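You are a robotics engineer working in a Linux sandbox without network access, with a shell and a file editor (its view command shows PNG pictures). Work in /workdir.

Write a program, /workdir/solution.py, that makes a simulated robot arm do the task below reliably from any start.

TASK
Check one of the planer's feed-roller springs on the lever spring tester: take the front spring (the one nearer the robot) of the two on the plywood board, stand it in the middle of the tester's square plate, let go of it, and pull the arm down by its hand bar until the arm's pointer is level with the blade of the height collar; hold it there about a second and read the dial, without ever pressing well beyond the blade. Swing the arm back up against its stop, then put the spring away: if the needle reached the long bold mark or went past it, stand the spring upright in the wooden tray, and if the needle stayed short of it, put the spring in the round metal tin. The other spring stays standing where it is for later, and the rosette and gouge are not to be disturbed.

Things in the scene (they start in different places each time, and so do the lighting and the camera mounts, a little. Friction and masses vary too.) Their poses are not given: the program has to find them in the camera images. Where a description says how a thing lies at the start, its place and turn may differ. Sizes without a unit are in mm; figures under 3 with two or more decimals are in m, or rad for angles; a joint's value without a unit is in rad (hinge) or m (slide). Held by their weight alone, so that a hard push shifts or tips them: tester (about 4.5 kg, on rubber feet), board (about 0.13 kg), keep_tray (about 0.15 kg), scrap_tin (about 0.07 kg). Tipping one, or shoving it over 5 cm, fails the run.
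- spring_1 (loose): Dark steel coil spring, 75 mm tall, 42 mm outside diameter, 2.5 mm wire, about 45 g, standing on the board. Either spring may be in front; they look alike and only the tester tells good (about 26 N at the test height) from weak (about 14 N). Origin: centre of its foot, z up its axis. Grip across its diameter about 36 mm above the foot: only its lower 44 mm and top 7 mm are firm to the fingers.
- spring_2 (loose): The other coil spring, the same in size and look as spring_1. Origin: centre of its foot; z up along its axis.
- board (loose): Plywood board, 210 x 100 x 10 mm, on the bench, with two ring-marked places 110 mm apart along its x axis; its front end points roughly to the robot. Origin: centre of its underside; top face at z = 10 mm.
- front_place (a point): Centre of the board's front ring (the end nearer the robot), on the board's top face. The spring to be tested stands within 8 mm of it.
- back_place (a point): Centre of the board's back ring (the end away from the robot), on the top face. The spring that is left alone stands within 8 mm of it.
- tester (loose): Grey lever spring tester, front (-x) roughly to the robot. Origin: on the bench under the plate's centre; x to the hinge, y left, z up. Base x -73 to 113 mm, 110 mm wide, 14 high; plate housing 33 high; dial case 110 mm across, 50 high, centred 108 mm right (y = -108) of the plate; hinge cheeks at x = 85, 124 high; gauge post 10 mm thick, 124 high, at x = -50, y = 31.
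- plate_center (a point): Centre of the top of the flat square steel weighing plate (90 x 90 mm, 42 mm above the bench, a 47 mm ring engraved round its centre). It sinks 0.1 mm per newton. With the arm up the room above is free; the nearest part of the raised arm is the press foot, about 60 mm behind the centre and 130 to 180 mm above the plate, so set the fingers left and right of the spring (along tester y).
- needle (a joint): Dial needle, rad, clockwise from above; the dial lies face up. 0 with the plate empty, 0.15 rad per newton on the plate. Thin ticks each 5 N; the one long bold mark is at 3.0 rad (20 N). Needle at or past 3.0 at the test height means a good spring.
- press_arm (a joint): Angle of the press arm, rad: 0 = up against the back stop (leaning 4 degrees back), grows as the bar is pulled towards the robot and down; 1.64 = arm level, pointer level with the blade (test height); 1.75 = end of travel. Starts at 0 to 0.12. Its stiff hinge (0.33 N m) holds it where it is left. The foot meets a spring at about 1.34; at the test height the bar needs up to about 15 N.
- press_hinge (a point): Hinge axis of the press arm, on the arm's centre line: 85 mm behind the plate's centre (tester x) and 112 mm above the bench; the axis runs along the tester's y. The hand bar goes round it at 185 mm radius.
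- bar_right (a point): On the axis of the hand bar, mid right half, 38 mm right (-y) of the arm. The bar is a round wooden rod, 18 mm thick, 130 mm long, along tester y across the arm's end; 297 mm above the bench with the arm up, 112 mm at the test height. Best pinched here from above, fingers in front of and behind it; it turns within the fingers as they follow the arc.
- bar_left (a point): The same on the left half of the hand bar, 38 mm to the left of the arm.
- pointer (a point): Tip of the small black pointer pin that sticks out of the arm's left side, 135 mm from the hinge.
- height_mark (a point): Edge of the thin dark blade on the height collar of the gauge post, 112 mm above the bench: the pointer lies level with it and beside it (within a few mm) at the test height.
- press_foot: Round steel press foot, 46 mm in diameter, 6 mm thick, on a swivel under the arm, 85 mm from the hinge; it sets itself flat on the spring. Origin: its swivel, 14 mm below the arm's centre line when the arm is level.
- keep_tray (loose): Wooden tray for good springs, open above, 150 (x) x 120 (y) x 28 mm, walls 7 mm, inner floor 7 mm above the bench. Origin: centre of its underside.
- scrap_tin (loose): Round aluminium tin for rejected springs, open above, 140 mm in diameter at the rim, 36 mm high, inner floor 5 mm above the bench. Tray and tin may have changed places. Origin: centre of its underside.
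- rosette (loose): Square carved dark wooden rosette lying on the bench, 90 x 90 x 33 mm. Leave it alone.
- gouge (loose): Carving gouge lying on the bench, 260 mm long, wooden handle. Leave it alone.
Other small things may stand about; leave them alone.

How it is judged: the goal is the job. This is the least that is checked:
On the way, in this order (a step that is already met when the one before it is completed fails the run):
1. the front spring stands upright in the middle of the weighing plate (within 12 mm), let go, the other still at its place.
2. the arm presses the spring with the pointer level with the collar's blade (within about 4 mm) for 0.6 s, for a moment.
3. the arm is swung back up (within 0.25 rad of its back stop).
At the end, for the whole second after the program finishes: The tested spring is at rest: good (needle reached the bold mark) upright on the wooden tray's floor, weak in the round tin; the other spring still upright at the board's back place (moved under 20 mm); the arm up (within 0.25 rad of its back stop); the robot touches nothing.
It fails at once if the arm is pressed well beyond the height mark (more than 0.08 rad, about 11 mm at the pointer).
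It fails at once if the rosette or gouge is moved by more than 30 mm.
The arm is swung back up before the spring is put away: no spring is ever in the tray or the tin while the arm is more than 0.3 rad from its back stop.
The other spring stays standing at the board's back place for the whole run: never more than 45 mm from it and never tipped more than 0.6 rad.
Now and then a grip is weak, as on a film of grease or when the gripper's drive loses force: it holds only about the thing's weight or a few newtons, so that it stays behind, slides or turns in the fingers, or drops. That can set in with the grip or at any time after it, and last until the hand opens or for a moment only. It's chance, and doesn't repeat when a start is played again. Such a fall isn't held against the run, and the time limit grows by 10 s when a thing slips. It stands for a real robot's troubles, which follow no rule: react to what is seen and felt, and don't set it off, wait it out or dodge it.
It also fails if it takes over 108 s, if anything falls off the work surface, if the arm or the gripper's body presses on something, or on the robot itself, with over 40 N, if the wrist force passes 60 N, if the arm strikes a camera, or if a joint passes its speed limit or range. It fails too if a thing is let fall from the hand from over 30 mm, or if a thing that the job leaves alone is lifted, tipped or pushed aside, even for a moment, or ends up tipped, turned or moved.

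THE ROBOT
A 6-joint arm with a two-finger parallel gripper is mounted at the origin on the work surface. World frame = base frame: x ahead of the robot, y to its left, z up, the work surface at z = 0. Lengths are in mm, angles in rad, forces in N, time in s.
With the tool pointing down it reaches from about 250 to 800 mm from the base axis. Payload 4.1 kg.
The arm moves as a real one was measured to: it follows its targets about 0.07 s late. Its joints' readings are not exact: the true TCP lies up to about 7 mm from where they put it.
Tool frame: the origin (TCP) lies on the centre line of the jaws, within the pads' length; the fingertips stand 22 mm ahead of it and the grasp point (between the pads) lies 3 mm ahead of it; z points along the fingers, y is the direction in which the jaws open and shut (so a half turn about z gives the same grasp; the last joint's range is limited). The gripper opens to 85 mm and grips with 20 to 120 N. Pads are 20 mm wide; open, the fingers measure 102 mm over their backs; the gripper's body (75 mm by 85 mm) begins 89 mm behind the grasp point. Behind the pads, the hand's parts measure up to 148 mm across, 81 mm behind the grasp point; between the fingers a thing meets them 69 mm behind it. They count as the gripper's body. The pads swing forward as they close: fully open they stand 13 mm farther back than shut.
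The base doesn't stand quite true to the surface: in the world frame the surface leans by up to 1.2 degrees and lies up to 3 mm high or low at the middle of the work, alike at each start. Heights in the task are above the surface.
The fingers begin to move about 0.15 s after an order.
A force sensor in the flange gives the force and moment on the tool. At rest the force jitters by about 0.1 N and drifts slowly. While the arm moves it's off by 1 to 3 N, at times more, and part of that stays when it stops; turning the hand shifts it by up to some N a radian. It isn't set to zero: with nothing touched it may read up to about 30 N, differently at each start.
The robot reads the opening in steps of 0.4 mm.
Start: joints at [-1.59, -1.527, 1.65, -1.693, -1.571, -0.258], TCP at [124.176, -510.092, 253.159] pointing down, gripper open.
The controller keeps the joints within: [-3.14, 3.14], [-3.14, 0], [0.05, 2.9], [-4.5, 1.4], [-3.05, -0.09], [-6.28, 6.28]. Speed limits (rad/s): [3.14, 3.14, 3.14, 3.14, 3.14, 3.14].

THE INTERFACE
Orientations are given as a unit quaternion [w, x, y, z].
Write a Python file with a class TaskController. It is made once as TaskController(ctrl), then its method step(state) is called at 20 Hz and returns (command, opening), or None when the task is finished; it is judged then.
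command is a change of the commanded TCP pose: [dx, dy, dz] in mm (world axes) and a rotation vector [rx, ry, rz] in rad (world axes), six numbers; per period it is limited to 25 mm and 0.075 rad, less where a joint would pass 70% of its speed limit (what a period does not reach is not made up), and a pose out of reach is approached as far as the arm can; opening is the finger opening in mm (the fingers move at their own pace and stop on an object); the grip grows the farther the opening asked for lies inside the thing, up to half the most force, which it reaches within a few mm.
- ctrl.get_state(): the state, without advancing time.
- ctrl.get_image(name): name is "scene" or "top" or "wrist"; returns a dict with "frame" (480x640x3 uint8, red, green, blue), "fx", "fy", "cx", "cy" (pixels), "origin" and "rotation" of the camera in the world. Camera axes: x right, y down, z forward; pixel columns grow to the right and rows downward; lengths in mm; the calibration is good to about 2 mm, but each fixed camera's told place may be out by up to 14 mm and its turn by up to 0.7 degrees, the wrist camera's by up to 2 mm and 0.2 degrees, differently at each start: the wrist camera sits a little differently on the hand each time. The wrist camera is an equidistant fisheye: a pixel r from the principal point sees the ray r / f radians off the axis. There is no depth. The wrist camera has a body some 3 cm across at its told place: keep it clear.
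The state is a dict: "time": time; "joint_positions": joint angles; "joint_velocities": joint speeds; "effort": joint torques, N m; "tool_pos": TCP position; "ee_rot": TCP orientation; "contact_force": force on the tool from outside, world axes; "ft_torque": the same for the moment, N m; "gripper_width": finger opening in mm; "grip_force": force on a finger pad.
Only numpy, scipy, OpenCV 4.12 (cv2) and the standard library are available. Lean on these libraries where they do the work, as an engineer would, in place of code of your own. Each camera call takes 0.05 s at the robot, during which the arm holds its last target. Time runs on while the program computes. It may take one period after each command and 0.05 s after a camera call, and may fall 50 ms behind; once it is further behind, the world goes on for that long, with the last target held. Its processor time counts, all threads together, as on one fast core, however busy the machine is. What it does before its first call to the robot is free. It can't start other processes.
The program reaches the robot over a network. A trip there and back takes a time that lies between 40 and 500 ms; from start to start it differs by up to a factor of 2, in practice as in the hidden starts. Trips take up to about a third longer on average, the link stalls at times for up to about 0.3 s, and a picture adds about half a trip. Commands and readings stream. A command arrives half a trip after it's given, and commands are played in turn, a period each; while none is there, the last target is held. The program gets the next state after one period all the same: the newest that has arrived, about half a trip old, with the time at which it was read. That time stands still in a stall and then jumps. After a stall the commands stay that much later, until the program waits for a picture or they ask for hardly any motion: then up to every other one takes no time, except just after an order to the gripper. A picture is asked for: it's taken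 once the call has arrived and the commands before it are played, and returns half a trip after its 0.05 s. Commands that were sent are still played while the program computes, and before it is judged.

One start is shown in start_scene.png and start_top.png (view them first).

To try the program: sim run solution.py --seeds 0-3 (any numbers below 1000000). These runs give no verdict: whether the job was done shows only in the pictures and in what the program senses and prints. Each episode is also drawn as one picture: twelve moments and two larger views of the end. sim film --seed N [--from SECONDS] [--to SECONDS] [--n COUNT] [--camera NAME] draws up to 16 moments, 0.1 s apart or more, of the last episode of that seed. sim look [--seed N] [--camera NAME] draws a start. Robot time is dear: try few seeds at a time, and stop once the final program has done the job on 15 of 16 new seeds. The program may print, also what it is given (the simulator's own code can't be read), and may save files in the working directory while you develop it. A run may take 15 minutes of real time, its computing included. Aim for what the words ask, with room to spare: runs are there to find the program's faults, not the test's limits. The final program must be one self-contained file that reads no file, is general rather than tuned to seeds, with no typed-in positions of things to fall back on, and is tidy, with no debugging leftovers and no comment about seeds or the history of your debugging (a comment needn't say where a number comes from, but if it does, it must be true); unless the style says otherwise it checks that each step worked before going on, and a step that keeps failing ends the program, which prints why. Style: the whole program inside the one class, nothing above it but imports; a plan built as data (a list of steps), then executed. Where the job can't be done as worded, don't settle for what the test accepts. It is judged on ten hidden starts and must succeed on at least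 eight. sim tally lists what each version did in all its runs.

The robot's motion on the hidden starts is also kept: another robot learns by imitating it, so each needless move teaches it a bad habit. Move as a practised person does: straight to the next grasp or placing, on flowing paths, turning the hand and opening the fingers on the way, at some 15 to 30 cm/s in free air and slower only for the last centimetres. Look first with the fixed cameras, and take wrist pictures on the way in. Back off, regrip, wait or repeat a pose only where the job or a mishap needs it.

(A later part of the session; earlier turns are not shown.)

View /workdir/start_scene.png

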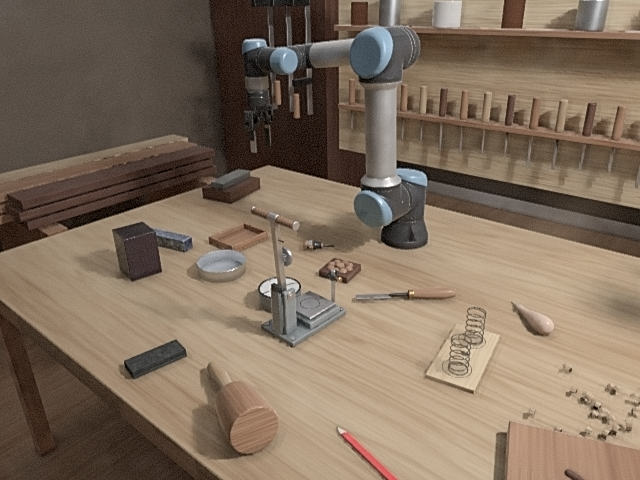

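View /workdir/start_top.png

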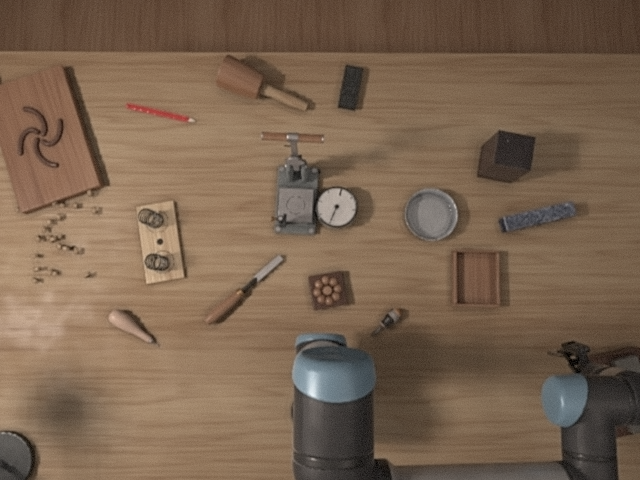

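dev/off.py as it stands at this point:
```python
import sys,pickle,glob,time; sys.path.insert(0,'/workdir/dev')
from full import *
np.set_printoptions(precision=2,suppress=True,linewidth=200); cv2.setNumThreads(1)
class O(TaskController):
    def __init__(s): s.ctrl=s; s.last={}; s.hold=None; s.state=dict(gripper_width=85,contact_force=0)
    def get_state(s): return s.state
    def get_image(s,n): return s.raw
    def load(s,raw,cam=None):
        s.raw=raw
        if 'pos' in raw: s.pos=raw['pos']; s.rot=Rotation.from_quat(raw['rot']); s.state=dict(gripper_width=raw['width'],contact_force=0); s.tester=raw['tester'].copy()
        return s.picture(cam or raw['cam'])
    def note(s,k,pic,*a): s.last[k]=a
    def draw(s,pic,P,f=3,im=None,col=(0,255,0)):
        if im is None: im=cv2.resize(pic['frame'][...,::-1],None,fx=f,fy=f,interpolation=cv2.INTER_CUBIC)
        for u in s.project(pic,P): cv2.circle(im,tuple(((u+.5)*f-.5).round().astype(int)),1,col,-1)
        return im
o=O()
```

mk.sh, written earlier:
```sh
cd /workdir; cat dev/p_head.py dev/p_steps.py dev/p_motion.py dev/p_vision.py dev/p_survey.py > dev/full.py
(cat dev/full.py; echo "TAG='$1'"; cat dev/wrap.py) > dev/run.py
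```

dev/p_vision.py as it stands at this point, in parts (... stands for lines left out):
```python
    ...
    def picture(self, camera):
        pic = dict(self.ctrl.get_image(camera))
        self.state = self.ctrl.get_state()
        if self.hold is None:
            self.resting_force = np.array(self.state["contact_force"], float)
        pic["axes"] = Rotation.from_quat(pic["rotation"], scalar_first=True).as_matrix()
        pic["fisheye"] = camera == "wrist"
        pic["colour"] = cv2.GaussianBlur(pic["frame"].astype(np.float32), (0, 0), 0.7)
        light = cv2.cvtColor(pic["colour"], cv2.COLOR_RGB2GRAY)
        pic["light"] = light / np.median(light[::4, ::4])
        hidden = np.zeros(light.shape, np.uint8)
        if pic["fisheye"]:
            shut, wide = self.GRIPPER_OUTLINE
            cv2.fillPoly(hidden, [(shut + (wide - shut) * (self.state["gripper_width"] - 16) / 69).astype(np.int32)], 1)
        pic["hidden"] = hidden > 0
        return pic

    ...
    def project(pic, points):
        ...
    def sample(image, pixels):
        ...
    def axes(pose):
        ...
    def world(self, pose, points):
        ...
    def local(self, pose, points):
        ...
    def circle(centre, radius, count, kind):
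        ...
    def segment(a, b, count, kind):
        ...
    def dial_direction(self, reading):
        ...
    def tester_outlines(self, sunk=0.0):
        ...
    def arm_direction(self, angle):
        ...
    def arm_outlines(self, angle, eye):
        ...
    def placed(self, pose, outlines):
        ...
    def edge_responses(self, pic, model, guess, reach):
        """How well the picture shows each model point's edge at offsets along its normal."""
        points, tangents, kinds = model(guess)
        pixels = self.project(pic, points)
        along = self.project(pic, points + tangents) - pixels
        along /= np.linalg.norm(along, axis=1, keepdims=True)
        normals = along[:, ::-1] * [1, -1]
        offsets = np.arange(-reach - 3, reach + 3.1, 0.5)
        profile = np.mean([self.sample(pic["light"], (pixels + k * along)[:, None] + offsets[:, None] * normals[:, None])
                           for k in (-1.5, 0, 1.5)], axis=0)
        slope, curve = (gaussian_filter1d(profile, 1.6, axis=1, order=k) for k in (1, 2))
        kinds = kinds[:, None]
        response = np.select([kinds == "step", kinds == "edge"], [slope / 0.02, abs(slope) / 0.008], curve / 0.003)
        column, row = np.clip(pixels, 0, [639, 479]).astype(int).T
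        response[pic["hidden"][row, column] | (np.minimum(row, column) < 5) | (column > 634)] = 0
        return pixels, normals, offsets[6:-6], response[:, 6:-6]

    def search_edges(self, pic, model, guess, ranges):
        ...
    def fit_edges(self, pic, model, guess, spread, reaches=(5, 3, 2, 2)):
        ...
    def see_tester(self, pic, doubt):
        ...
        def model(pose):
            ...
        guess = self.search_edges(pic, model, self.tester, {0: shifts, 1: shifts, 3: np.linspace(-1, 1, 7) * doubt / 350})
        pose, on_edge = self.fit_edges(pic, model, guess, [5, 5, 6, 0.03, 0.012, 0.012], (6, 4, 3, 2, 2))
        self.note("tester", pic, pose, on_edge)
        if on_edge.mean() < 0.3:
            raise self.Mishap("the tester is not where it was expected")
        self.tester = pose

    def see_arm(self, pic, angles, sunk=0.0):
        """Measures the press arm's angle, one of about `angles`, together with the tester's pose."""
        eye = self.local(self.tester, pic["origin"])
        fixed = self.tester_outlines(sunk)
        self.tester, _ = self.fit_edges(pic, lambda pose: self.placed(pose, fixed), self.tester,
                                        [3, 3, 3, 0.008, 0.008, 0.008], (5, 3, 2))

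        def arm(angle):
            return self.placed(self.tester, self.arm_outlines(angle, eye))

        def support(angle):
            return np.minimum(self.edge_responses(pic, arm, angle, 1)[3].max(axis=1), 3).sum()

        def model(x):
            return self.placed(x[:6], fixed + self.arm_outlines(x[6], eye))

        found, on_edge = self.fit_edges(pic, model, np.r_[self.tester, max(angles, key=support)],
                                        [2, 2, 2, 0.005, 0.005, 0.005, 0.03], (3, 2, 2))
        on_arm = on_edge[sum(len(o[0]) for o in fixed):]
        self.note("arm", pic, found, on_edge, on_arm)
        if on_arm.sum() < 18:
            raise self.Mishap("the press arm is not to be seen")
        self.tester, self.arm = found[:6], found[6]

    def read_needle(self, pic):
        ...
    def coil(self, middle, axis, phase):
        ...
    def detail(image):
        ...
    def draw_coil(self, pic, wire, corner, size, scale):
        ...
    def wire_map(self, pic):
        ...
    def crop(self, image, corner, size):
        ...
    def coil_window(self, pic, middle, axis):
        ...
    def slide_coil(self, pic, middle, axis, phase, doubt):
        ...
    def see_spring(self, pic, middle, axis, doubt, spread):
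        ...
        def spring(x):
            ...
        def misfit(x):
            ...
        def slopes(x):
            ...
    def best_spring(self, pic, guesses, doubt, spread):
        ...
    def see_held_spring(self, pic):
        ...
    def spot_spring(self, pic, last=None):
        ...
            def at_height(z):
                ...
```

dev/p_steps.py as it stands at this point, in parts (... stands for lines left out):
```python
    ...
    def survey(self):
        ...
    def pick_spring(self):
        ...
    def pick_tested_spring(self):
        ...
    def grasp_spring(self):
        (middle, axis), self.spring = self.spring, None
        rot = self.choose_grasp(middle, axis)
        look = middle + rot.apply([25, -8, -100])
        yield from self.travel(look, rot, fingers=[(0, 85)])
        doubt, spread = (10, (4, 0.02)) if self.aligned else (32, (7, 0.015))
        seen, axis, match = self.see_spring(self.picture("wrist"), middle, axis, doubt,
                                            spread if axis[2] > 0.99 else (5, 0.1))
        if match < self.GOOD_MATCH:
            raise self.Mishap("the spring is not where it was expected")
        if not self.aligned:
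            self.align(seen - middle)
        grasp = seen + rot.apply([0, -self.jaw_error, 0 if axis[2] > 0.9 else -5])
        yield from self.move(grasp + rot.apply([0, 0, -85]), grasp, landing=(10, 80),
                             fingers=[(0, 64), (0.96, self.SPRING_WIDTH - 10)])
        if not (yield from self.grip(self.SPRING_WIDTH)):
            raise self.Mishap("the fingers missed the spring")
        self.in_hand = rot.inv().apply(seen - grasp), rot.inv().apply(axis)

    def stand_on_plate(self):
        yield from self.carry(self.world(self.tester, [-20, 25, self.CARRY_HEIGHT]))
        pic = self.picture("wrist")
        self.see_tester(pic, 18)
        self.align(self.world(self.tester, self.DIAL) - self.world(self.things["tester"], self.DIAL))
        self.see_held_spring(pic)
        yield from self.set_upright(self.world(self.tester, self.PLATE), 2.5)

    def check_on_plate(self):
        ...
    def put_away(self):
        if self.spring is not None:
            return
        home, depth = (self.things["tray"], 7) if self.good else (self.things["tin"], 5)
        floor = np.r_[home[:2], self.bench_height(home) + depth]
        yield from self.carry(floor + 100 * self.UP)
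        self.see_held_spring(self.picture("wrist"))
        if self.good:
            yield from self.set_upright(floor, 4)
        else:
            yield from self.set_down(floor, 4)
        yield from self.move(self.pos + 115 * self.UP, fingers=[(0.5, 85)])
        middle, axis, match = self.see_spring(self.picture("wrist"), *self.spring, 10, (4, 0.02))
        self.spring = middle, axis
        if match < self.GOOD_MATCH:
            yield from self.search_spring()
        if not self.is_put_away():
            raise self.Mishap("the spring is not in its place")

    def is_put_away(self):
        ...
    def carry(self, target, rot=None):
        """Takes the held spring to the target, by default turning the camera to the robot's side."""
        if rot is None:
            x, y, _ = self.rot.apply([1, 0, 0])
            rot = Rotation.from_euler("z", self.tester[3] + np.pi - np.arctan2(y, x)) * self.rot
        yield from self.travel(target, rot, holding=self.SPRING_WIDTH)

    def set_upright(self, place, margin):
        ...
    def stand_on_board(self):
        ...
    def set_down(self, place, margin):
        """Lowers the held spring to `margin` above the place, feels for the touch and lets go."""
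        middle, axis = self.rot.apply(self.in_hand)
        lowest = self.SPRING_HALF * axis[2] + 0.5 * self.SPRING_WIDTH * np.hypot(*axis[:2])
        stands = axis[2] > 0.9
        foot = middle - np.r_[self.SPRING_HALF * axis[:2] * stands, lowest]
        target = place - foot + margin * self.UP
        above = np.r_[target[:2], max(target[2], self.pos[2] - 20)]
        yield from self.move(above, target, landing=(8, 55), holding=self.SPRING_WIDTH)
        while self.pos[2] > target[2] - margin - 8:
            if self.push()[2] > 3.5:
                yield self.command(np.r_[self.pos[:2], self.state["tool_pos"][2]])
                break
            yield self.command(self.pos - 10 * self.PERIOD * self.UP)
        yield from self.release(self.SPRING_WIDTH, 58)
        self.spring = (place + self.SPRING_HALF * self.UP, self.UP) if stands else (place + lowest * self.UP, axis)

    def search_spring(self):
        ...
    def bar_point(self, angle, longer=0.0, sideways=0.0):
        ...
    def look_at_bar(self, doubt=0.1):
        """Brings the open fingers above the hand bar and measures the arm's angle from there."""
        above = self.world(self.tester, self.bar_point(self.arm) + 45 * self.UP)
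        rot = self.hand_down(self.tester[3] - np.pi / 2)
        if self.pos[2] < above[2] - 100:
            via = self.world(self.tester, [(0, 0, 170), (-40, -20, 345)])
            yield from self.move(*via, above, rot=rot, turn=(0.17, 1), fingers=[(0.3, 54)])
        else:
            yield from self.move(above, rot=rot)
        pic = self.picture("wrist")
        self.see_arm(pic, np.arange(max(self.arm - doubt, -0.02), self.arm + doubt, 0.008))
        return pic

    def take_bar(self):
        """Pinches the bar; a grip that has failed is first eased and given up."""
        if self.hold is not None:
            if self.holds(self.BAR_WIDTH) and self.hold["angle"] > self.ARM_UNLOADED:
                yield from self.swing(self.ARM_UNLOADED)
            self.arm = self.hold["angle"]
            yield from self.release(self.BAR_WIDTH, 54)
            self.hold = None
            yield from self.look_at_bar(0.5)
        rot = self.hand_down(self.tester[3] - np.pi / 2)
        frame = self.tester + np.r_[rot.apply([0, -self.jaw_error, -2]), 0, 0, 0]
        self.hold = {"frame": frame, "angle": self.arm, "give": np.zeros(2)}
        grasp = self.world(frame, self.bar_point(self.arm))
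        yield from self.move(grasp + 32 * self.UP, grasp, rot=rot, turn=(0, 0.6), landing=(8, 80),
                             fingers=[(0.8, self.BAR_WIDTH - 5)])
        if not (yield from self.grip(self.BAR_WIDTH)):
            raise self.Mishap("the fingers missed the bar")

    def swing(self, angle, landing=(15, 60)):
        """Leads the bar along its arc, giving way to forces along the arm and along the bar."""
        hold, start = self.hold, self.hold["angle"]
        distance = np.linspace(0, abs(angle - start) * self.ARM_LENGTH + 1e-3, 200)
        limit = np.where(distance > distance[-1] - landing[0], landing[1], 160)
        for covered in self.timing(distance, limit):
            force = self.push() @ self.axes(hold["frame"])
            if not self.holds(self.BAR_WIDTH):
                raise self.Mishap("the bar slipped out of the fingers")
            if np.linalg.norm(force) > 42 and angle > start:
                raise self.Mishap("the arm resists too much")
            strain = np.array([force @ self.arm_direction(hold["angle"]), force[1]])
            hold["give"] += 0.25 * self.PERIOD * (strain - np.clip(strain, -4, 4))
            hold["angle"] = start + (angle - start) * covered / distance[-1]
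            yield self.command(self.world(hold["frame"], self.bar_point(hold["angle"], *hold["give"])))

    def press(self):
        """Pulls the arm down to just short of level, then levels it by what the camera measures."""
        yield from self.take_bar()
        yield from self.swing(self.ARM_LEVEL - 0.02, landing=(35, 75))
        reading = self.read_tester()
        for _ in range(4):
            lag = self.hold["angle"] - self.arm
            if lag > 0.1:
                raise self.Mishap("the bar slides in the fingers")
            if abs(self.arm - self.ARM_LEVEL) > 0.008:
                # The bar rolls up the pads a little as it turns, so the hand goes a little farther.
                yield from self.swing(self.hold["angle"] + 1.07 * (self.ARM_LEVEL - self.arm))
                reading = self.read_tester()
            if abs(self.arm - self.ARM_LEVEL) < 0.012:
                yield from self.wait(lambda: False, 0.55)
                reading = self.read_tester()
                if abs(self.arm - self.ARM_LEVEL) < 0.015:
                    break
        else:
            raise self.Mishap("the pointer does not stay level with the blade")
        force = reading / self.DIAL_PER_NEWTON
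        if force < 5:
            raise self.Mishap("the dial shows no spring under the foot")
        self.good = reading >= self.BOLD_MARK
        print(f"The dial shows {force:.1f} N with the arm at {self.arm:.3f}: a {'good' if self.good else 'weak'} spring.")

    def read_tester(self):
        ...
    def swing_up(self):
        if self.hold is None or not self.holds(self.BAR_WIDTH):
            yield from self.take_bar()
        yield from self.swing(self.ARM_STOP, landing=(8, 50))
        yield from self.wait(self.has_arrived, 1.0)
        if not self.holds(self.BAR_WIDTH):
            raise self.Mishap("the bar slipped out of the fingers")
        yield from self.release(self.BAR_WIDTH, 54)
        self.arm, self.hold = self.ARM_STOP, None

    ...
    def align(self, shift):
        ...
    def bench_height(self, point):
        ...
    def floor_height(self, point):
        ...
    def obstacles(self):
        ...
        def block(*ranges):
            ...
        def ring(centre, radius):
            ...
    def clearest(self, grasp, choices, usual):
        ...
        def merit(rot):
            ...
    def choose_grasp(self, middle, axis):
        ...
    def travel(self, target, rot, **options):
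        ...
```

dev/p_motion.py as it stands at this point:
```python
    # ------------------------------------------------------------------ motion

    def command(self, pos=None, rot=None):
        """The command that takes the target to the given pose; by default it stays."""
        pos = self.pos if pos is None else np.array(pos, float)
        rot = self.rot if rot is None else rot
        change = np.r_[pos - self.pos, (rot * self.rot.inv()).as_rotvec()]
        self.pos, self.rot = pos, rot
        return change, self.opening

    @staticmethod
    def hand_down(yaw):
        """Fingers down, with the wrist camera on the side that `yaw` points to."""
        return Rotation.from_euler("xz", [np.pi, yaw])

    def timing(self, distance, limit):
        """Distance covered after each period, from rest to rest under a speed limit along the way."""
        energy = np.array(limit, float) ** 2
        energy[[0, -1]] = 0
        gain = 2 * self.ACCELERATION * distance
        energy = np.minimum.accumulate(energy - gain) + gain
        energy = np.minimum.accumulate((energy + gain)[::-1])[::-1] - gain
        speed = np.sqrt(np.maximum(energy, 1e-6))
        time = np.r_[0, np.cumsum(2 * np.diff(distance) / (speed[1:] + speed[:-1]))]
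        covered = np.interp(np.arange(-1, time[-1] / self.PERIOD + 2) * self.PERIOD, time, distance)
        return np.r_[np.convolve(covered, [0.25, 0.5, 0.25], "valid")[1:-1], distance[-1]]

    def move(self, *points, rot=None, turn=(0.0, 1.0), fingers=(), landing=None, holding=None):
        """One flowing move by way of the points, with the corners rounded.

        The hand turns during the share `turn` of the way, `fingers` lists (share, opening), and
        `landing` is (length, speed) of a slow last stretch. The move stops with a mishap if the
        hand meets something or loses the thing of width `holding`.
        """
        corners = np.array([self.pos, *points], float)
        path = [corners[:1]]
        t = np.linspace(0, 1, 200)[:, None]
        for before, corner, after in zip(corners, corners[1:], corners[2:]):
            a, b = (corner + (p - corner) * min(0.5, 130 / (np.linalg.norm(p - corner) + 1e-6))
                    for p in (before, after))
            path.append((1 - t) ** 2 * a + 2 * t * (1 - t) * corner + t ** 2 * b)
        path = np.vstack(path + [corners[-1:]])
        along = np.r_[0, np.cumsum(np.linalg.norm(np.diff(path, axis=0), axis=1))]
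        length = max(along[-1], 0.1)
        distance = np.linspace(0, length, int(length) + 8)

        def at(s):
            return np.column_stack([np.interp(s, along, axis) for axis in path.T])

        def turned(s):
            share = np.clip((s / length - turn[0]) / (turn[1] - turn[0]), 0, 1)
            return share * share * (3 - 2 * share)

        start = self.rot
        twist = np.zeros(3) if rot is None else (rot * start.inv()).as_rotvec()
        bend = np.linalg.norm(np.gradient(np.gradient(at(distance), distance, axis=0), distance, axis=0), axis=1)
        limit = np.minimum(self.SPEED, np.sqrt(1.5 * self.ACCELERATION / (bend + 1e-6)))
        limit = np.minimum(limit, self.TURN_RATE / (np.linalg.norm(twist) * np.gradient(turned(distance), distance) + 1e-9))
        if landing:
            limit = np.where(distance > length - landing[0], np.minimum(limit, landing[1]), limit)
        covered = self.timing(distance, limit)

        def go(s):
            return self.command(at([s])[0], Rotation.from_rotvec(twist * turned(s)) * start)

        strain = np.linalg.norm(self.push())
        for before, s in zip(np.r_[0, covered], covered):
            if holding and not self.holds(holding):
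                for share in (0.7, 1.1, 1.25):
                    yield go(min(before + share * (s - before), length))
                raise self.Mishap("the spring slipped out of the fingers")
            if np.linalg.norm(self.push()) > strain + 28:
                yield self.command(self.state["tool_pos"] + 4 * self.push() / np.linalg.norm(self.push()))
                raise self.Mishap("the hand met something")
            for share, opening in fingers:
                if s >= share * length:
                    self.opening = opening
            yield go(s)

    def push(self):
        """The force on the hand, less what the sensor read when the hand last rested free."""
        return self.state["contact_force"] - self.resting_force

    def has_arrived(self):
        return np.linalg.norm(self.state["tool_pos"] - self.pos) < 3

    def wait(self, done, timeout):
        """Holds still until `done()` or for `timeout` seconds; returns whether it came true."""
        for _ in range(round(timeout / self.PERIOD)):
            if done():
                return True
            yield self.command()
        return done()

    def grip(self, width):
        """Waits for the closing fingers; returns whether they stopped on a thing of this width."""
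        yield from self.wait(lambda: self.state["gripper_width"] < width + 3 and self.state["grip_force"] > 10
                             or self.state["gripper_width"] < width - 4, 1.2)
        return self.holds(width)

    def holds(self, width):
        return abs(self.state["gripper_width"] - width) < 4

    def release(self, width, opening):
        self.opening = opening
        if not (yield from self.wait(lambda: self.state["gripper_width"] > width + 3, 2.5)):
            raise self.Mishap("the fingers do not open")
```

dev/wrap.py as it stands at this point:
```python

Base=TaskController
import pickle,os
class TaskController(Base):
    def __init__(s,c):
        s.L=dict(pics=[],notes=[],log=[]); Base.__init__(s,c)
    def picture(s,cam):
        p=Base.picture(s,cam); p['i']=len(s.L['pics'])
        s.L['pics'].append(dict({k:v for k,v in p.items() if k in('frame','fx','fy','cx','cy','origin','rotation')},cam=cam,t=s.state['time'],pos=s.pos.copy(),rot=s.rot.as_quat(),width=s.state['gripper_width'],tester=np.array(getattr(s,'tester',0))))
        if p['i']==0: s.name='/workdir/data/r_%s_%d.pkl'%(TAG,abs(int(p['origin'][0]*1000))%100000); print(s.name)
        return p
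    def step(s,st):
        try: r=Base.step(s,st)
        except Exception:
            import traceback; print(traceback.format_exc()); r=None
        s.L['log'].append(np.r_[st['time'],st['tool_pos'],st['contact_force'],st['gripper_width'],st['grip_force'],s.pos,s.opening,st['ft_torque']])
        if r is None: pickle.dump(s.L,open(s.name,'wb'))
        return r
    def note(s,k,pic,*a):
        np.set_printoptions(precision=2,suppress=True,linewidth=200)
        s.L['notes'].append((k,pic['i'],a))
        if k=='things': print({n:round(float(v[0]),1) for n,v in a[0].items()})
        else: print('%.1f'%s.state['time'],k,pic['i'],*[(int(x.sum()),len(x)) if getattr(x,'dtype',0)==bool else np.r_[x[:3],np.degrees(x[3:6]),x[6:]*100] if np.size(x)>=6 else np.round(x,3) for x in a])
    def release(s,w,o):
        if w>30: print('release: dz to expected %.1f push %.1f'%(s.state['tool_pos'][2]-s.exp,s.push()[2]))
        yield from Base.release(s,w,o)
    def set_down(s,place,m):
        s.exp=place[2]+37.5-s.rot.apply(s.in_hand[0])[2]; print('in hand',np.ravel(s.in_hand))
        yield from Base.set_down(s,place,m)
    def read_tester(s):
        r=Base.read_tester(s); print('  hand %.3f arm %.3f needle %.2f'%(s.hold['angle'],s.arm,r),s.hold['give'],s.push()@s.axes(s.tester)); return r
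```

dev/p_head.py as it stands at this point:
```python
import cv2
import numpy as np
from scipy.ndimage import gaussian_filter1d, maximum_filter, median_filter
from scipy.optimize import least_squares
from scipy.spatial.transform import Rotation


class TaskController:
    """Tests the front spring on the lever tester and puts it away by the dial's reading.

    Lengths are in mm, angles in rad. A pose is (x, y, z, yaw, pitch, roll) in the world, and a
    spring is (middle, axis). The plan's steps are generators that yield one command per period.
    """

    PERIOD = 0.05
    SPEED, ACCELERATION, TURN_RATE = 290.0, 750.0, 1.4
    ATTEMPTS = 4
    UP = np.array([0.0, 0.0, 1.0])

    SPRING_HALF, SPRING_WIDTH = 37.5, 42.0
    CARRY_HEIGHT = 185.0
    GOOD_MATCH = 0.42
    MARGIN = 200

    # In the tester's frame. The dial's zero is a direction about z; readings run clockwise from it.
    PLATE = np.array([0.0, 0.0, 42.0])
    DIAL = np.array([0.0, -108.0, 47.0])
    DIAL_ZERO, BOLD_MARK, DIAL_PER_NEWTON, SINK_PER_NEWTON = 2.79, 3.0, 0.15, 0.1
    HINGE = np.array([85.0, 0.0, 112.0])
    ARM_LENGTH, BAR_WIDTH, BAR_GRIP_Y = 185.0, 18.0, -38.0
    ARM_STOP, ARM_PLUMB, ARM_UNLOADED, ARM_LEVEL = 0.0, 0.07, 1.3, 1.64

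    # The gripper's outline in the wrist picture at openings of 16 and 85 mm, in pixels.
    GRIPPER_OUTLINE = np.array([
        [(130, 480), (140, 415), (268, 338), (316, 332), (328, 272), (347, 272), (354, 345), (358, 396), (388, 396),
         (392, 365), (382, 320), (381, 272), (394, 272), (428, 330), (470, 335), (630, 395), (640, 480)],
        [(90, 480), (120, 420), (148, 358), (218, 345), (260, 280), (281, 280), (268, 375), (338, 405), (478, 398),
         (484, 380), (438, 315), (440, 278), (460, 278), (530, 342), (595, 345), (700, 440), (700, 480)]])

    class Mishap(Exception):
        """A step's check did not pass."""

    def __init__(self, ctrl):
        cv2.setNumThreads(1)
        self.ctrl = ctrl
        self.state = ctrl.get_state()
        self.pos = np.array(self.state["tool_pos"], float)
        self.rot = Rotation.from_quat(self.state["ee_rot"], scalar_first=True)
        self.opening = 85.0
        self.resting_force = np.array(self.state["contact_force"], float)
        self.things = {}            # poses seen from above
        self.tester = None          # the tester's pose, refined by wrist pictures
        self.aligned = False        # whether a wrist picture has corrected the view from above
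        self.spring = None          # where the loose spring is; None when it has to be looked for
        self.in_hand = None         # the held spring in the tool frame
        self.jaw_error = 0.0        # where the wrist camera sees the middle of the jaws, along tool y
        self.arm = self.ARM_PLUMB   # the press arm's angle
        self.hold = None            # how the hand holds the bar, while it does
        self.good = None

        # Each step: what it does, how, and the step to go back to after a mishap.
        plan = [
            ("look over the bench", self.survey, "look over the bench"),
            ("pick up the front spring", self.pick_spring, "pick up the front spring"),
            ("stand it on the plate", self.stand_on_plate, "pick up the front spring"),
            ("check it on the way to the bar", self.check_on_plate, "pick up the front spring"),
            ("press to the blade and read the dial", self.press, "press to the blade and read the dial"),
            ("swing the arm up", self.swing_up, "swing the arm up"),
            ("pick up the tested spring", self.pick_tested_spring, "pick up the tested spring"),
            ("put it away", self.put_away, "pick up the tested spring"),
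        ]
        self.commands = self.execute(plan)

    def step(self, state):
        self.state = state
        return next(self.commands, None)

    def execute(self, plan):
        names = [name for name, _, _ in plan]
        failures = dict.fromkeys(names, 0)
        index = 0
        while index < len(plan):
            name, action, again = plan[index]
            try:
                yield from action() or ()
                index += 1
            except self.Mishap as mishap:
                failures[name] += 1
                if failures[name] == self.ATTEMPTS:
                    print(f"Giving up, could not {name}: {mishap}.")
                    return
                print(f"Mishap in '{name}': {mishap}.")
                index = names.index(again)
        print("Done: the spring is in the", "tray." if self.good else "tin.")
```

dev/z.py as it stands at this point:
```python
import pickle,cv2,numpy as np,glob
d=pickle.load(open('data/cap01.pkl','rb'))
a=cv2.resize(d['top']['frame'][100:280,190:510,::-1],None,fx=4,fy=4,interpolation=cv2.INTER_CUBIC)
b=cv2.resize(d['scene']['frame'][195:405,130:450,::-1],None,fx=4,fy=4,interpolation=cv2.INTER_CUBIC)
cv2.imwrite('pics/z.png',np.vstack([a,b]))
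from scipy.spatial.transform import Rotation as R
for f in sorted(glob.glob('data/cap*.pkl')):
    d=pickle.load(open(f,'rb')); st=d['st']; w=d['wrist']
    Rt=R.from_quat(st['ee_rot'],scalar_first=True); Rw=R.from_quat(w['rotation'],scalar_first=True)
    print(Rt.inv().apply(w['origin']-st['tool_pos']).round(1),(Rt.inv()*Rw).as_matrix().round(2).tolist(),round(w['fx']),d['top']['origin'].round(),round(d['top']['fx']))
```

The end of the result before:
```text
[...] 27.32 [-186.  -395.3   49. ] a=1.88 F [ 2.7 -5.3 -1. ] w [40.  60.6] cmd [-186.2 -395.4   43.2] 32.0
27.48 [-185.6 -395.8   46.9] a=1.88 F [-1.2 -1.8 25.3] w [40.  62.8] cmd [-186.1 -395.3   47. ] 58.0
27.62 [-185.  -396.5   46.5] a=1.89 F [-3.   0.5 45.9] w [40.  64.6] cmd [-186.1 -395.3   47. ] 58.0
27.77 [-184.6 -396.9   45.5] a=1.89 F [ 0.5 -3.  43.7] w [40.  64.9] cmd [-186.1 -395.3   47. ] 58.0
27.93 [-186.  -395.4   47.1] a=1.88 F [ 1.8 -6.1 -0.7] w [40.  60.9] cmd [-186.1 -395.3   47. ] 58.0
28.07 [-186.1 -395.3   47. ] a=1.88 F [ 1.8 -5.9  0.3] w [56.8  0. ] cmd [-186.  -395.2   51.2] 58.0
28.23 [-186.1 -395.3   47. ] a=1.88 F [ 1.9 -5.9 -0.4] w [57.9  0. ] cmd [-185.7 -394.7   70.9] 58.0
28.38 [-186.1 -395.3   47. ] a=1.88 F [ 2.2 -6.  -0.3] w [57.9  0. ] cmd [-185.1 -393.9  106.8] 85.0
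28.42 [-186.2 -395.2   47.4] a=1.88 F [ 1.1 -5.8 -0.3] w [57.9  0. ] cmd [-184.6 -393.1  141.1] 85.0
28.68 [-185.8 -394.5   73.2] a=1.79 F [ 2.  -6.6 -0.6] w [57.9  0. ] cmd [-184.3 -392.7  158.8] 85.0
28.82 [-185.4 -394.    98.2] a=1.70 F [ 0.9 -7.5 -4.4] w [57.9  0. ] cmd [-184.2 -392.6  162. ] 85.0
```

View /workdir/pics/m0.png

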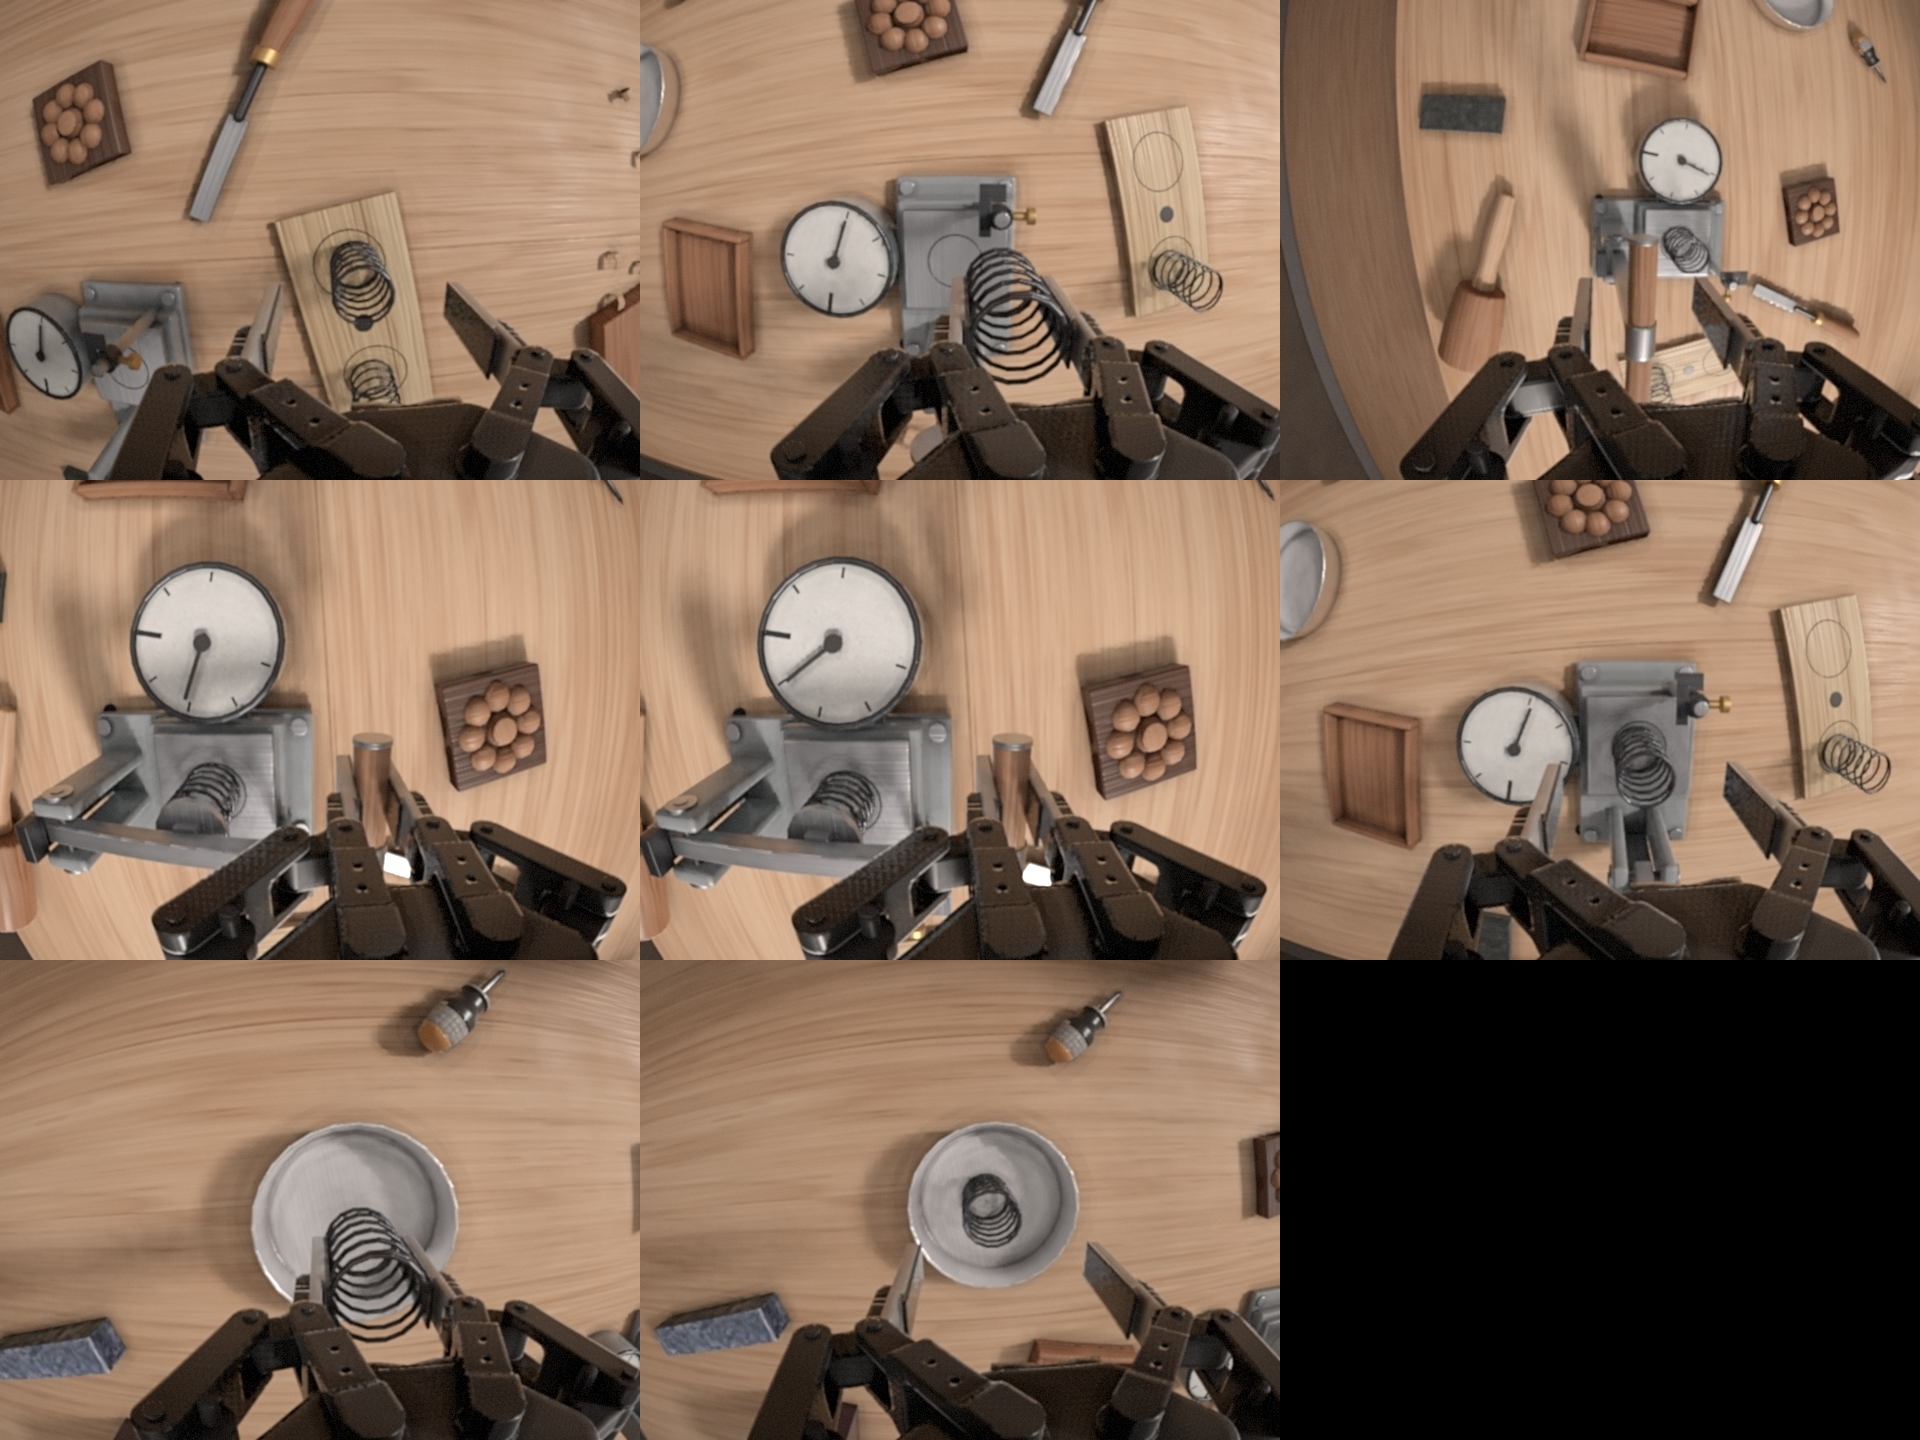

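```bash
cd /workdir; python3 - <<'E'
s=open('dev/p_vision.py').read()
s=s.replace('''        pic["light"] = light / np.median(light[::4, ::4])
''','''        level = np.median(light[::4, ::4])
        pic["light"] = light / level
        pic["warmth"] = (pic["colour"][..., 0] - pic["colour"][..., 2]) / level
''')
a=s.index("        profile = np.mean("); b=s.index("        column, row = np.clip")
s=s[:a]+'''        light, warmth = (np.mean([self.sample(image, (pixels + k * along)[:, None] + offsets[:, None] * normals[:, None])
                                  for k in (-2, 0, 2)], axis=0) for image in (pic["light"], pic["warmth"]))
        slope, curve, tint = (gaussian_filter1d(profile, 1.6, axis=1, order=order)
                              for profile, order in ((light, 1), (light, 2), (warmth, 1)))
        kinds = kinds[:, None]
        response = np.select([kinds == "step", kinds == "edge"], [slope / 0.02, np.hypot(slope, tint) / 0.007], curve / 0.003)
'''+s[b:]
s=s.replace("    def see_arm(",'''    def see_home(self, pic, pose):
        """Refines the pose of the tray (for a good spring) or the tin from its rim, if that shows well."""
        if self.good:
            outlines = [self.segment(a, b, 16, "edge") for x, y in ((75, 60), (68, 53)) for k in (-1, 1)
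                        for a, b in (((k * x, -50, 28), (k * x, 50, 28)), ((-65, k * y, 28), (65, k * y, 28)))]
        else:
            outlines = [self.circle([0, 0, 36], 70, 80, "edge")]

        def model(pose):
            return self.placed(pose, outlines)

        shifts = np.arange(-12, 13, 2.0)
        guess = self.search_edges(pic, model, pose, {0: shifts, 1: shifts, 3: np.arange(-6, 7) * 0.02 * self.good})
        found, on_edge = self.fit_edges(pic, model, guess, [4, 4, 4, 0.03, 0.005, 0.005], (5, 4, 3, 2))
        self.note("home", pic, pose, found, on_edge)
        return found if on_edge.mean() > 0.25 else pose

    def see_arm(''')
open('dev/p_vision.py','w').write(s)

s=open('dev/p_steps.py').read()
s=s.replace('''        home, depth = (self.things["tray"], 7) if self.good else (self.things["tin"], 5)
        floor = np.r_[home[:2], self.bench_height(home) + depth]
        yield from self.carry(floor + 100 * self.UP)
        self.see_held_spring(self.picture("wrist"))
''','''        name, depth = ("tray", 7) if self.good else ("tin", 5)
        home = self.things[name]
        home[2] = self.bench_height(home)
        yield from self.carry(home[:3] + 110 * self.UP)
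        pic = self.picture("wrist")
        home[:] = self.see_home(pic, home)
        self.see_held_spring(pic)
        floor = self.world(home, [0, 0, depth])
''').replace("(floor, 4)","(floor, 3)")
s=s.replace('''        while self.pos[2] > target[2] - margin - 8:
            if self.push()[2] > 3.5:
                yield self.command(np.r_[self.pos[:2], self.state["tool_pos"][2]])
                break
            yield self.command(self.pos - 10 * self.PERIOD * self.UP)
''','''        # The readings come late, so the target never runs far ahead of them: that limits the force.
        for _ in range(50):
            height = self.state["tool_pos"][2]
            if height < target[2] + 4 and self.push()[2] > 3:
                yield self.command(np.r_[self.pos[:2], height])
                break
            lead = min(height, target[2]) - self.pos[2]
            yield self.command(self.pos - np.clip(1.6 - lead, 0, 0.4) * self.UP)
''')
s=s.replace("yield from self.move(self.pos + 115 * self.UP, fingers=[(0.5, 85)])","yield from self.move(self.pos + 100 * self.UP)")
s=s.replace("yield from self.release(self.SPRING_WIDTH, 58)","yield from self.release(self.SPRING_WIDTH, 62)")
s=s.replace("yield from self.travel(look, rot, fingers=[(0, 85)])","yield from self.travel(look, rot, fingers=[(0.3, max(self.opening, 64))])")
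s=s.replace("self.BAR_WIDTH - 5)])","self.BAR_PINCH)])").replace("self.SPRING_WIDTH - 10)])","self.SPRING_PINCH)])")
s=s.replace("holding=self.SPRING_WIDTH","carrying=True").replace("self.holds(self.BAR_WIDTH)","self.holds()")
s=s.replace("self.ARM_LEVEL - 0.02, landing","self.ARM_LEVEL + 0.02, landing").replace("just short of level","about level")
s=s.replace('''        pic = self.picture("wrist")
        sunk''','''        yield from self.wait(lambda: False, 0.15)
        pic = self.picture("wrist")
        sunk''').replace("reading = self.read_tester()","reading = yield from self.read_tester()").replace("False, 0.55","False, 0.4").replace("1.07 * (","1.05 * (")
s=s.replace("fingers=[(0.3, 54)]","fingers=[(0.3, 62)]").replace("self.BAR_WIDTH, 54","self.BAR_WIDTH, 62").replace("fingers=[(0.8,","fingers=[(0.65,").replace(", fingers=[(0.3, 62)]","").replace("max(self.opening, 64)","max(self.opening, 62)").replace("(0, 64)","(0, 62)")
open('dev/p_steps.py','w').write(s)

s=open('dev/p_motion.py').read()
s=s.replace("holding=None","carrying=False").replace("loses the thing of width `holding`","loses the spring it is `carrying`").replace("if holding and not self.holds(holding)","if carrying and not self.holds()")
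a=s.index("    def grip("); b=s.index("    def release(")
s=s[:a]+'''    def grip(self, width):
        """Waits for the closing fingers; returns whether they stopped on a thing of this width."""
        yield from self.wait(lambda: self.state["gripper_width"] < width + 3 and self.state["grip_force"] > 10, 1.1)
        return self.holds() and abs(self.state["gripper_width"] - width) < 6

    def holds(self):
        """Whether something keeps the fingers from closing as far as they were told to."""
        return self.state["grip_force"] > 4 or self.state["gripper_width"] > self.opening + 0.8

'''+s[b:]
open('dev/p_motion.py','w').write(s)
s=open('dev/p_head.py').read()
s=s.replace("    CARRY_HEIGHT","    SPRING_PINCH, BAR_PINCH = 37.0, 15.5   # openings that grip firmly, and lightly enough for the bar to turn\n    CARRY_HEIGHT")
open('dev/p_head.py','w').write(s)
s=open('dev/wrap.py').read()
s=s.replace("r=Base.read_tester(s);","r=yield from Base.read_tester(s);")
open('dev/wrap.py','w').write(s)
E
sh dev/mk.sh c; cat > dev/t3.py <<'E'
from off import *
ims=[]
for f,good in zip(sorted(glob.glob('data/r_b*')),(1,0)):
    L=pickle.load(open(f,'rb')); o.good=bool(good)
    for i in (4,5,6,7):
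        p=o.load(L['pics'][i]); sunk=o.read_needle(p)/1.5; o.see_arm(p,np.arange(1.35,1.75,.008),sunk); print(o.tester[:3],np.degrees(o.tester[3:]),round(o.arm,3),round(sunk*1.5,2),o.last['arm'][2].sum())
    ims.append(o.draw(p,o.placed(o.tester,o.arm_outlines(o.arm,o.local(o.tester,p['origin'])))[0][o.last['arm'][2]])[650:1250,0:1250])
    for i in (2,8):
        p=o.load(L['pics'][i]); o.see_tester(p,10); print(i,o.tester[:3],np.degrees(o.tester[3:]),[n[2][0] for n in L['notes'] if n[:2]==('spring',i)],L['pics'][i]['pos'])
    p=o.load(L['pics'][9]); th=L['notes'][0][2][0]; h=th['tray' if good else 'tin'][1].copy(); h[2]=o.bench_height(h); x=o.see_home(p,h); print(h,x,o.last['home'][2].mean(), min(g[3] for g in L['log'][-60:]))
cv2.imwrite('pics/z.png',np.vstack(ims))
E
python3 dev/t3.py
```

View /workdir/pics/z.png

```text
[625.55   6.16   7.61] [ 7.97 -0.8   0.82] 1.557 2.94 50
[625.41   6.36   7.93] [ 8.07 -0.66  0.94] 1.653 4.17 42
Traceback (most recent call last):
  File "/workdir/dev/t3.py", line 6, in <module>
    p=o.load(L['pics'][i]); sunk=o.read_needle(p)/1.5; o.see_arm(p,np.arange(1.35,1.75,.008),sunk); print(o.tester[:3],np.degrees(o.tester[3:]),round(o.arm,3),round(sunk*1.5,2),o.last['arm'][2].sum())
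                                                       ~~~~~~~~~^^^^^^^^^^^^^^^^^^^^^^^^^^^^^^^^^^
  File "/workdir/dev/full.py", line 765, in see_arm
    raise self.Mishap("the press arm is not to be seen")
full.TaskController.Mishap: the press arm is not to be seen
```

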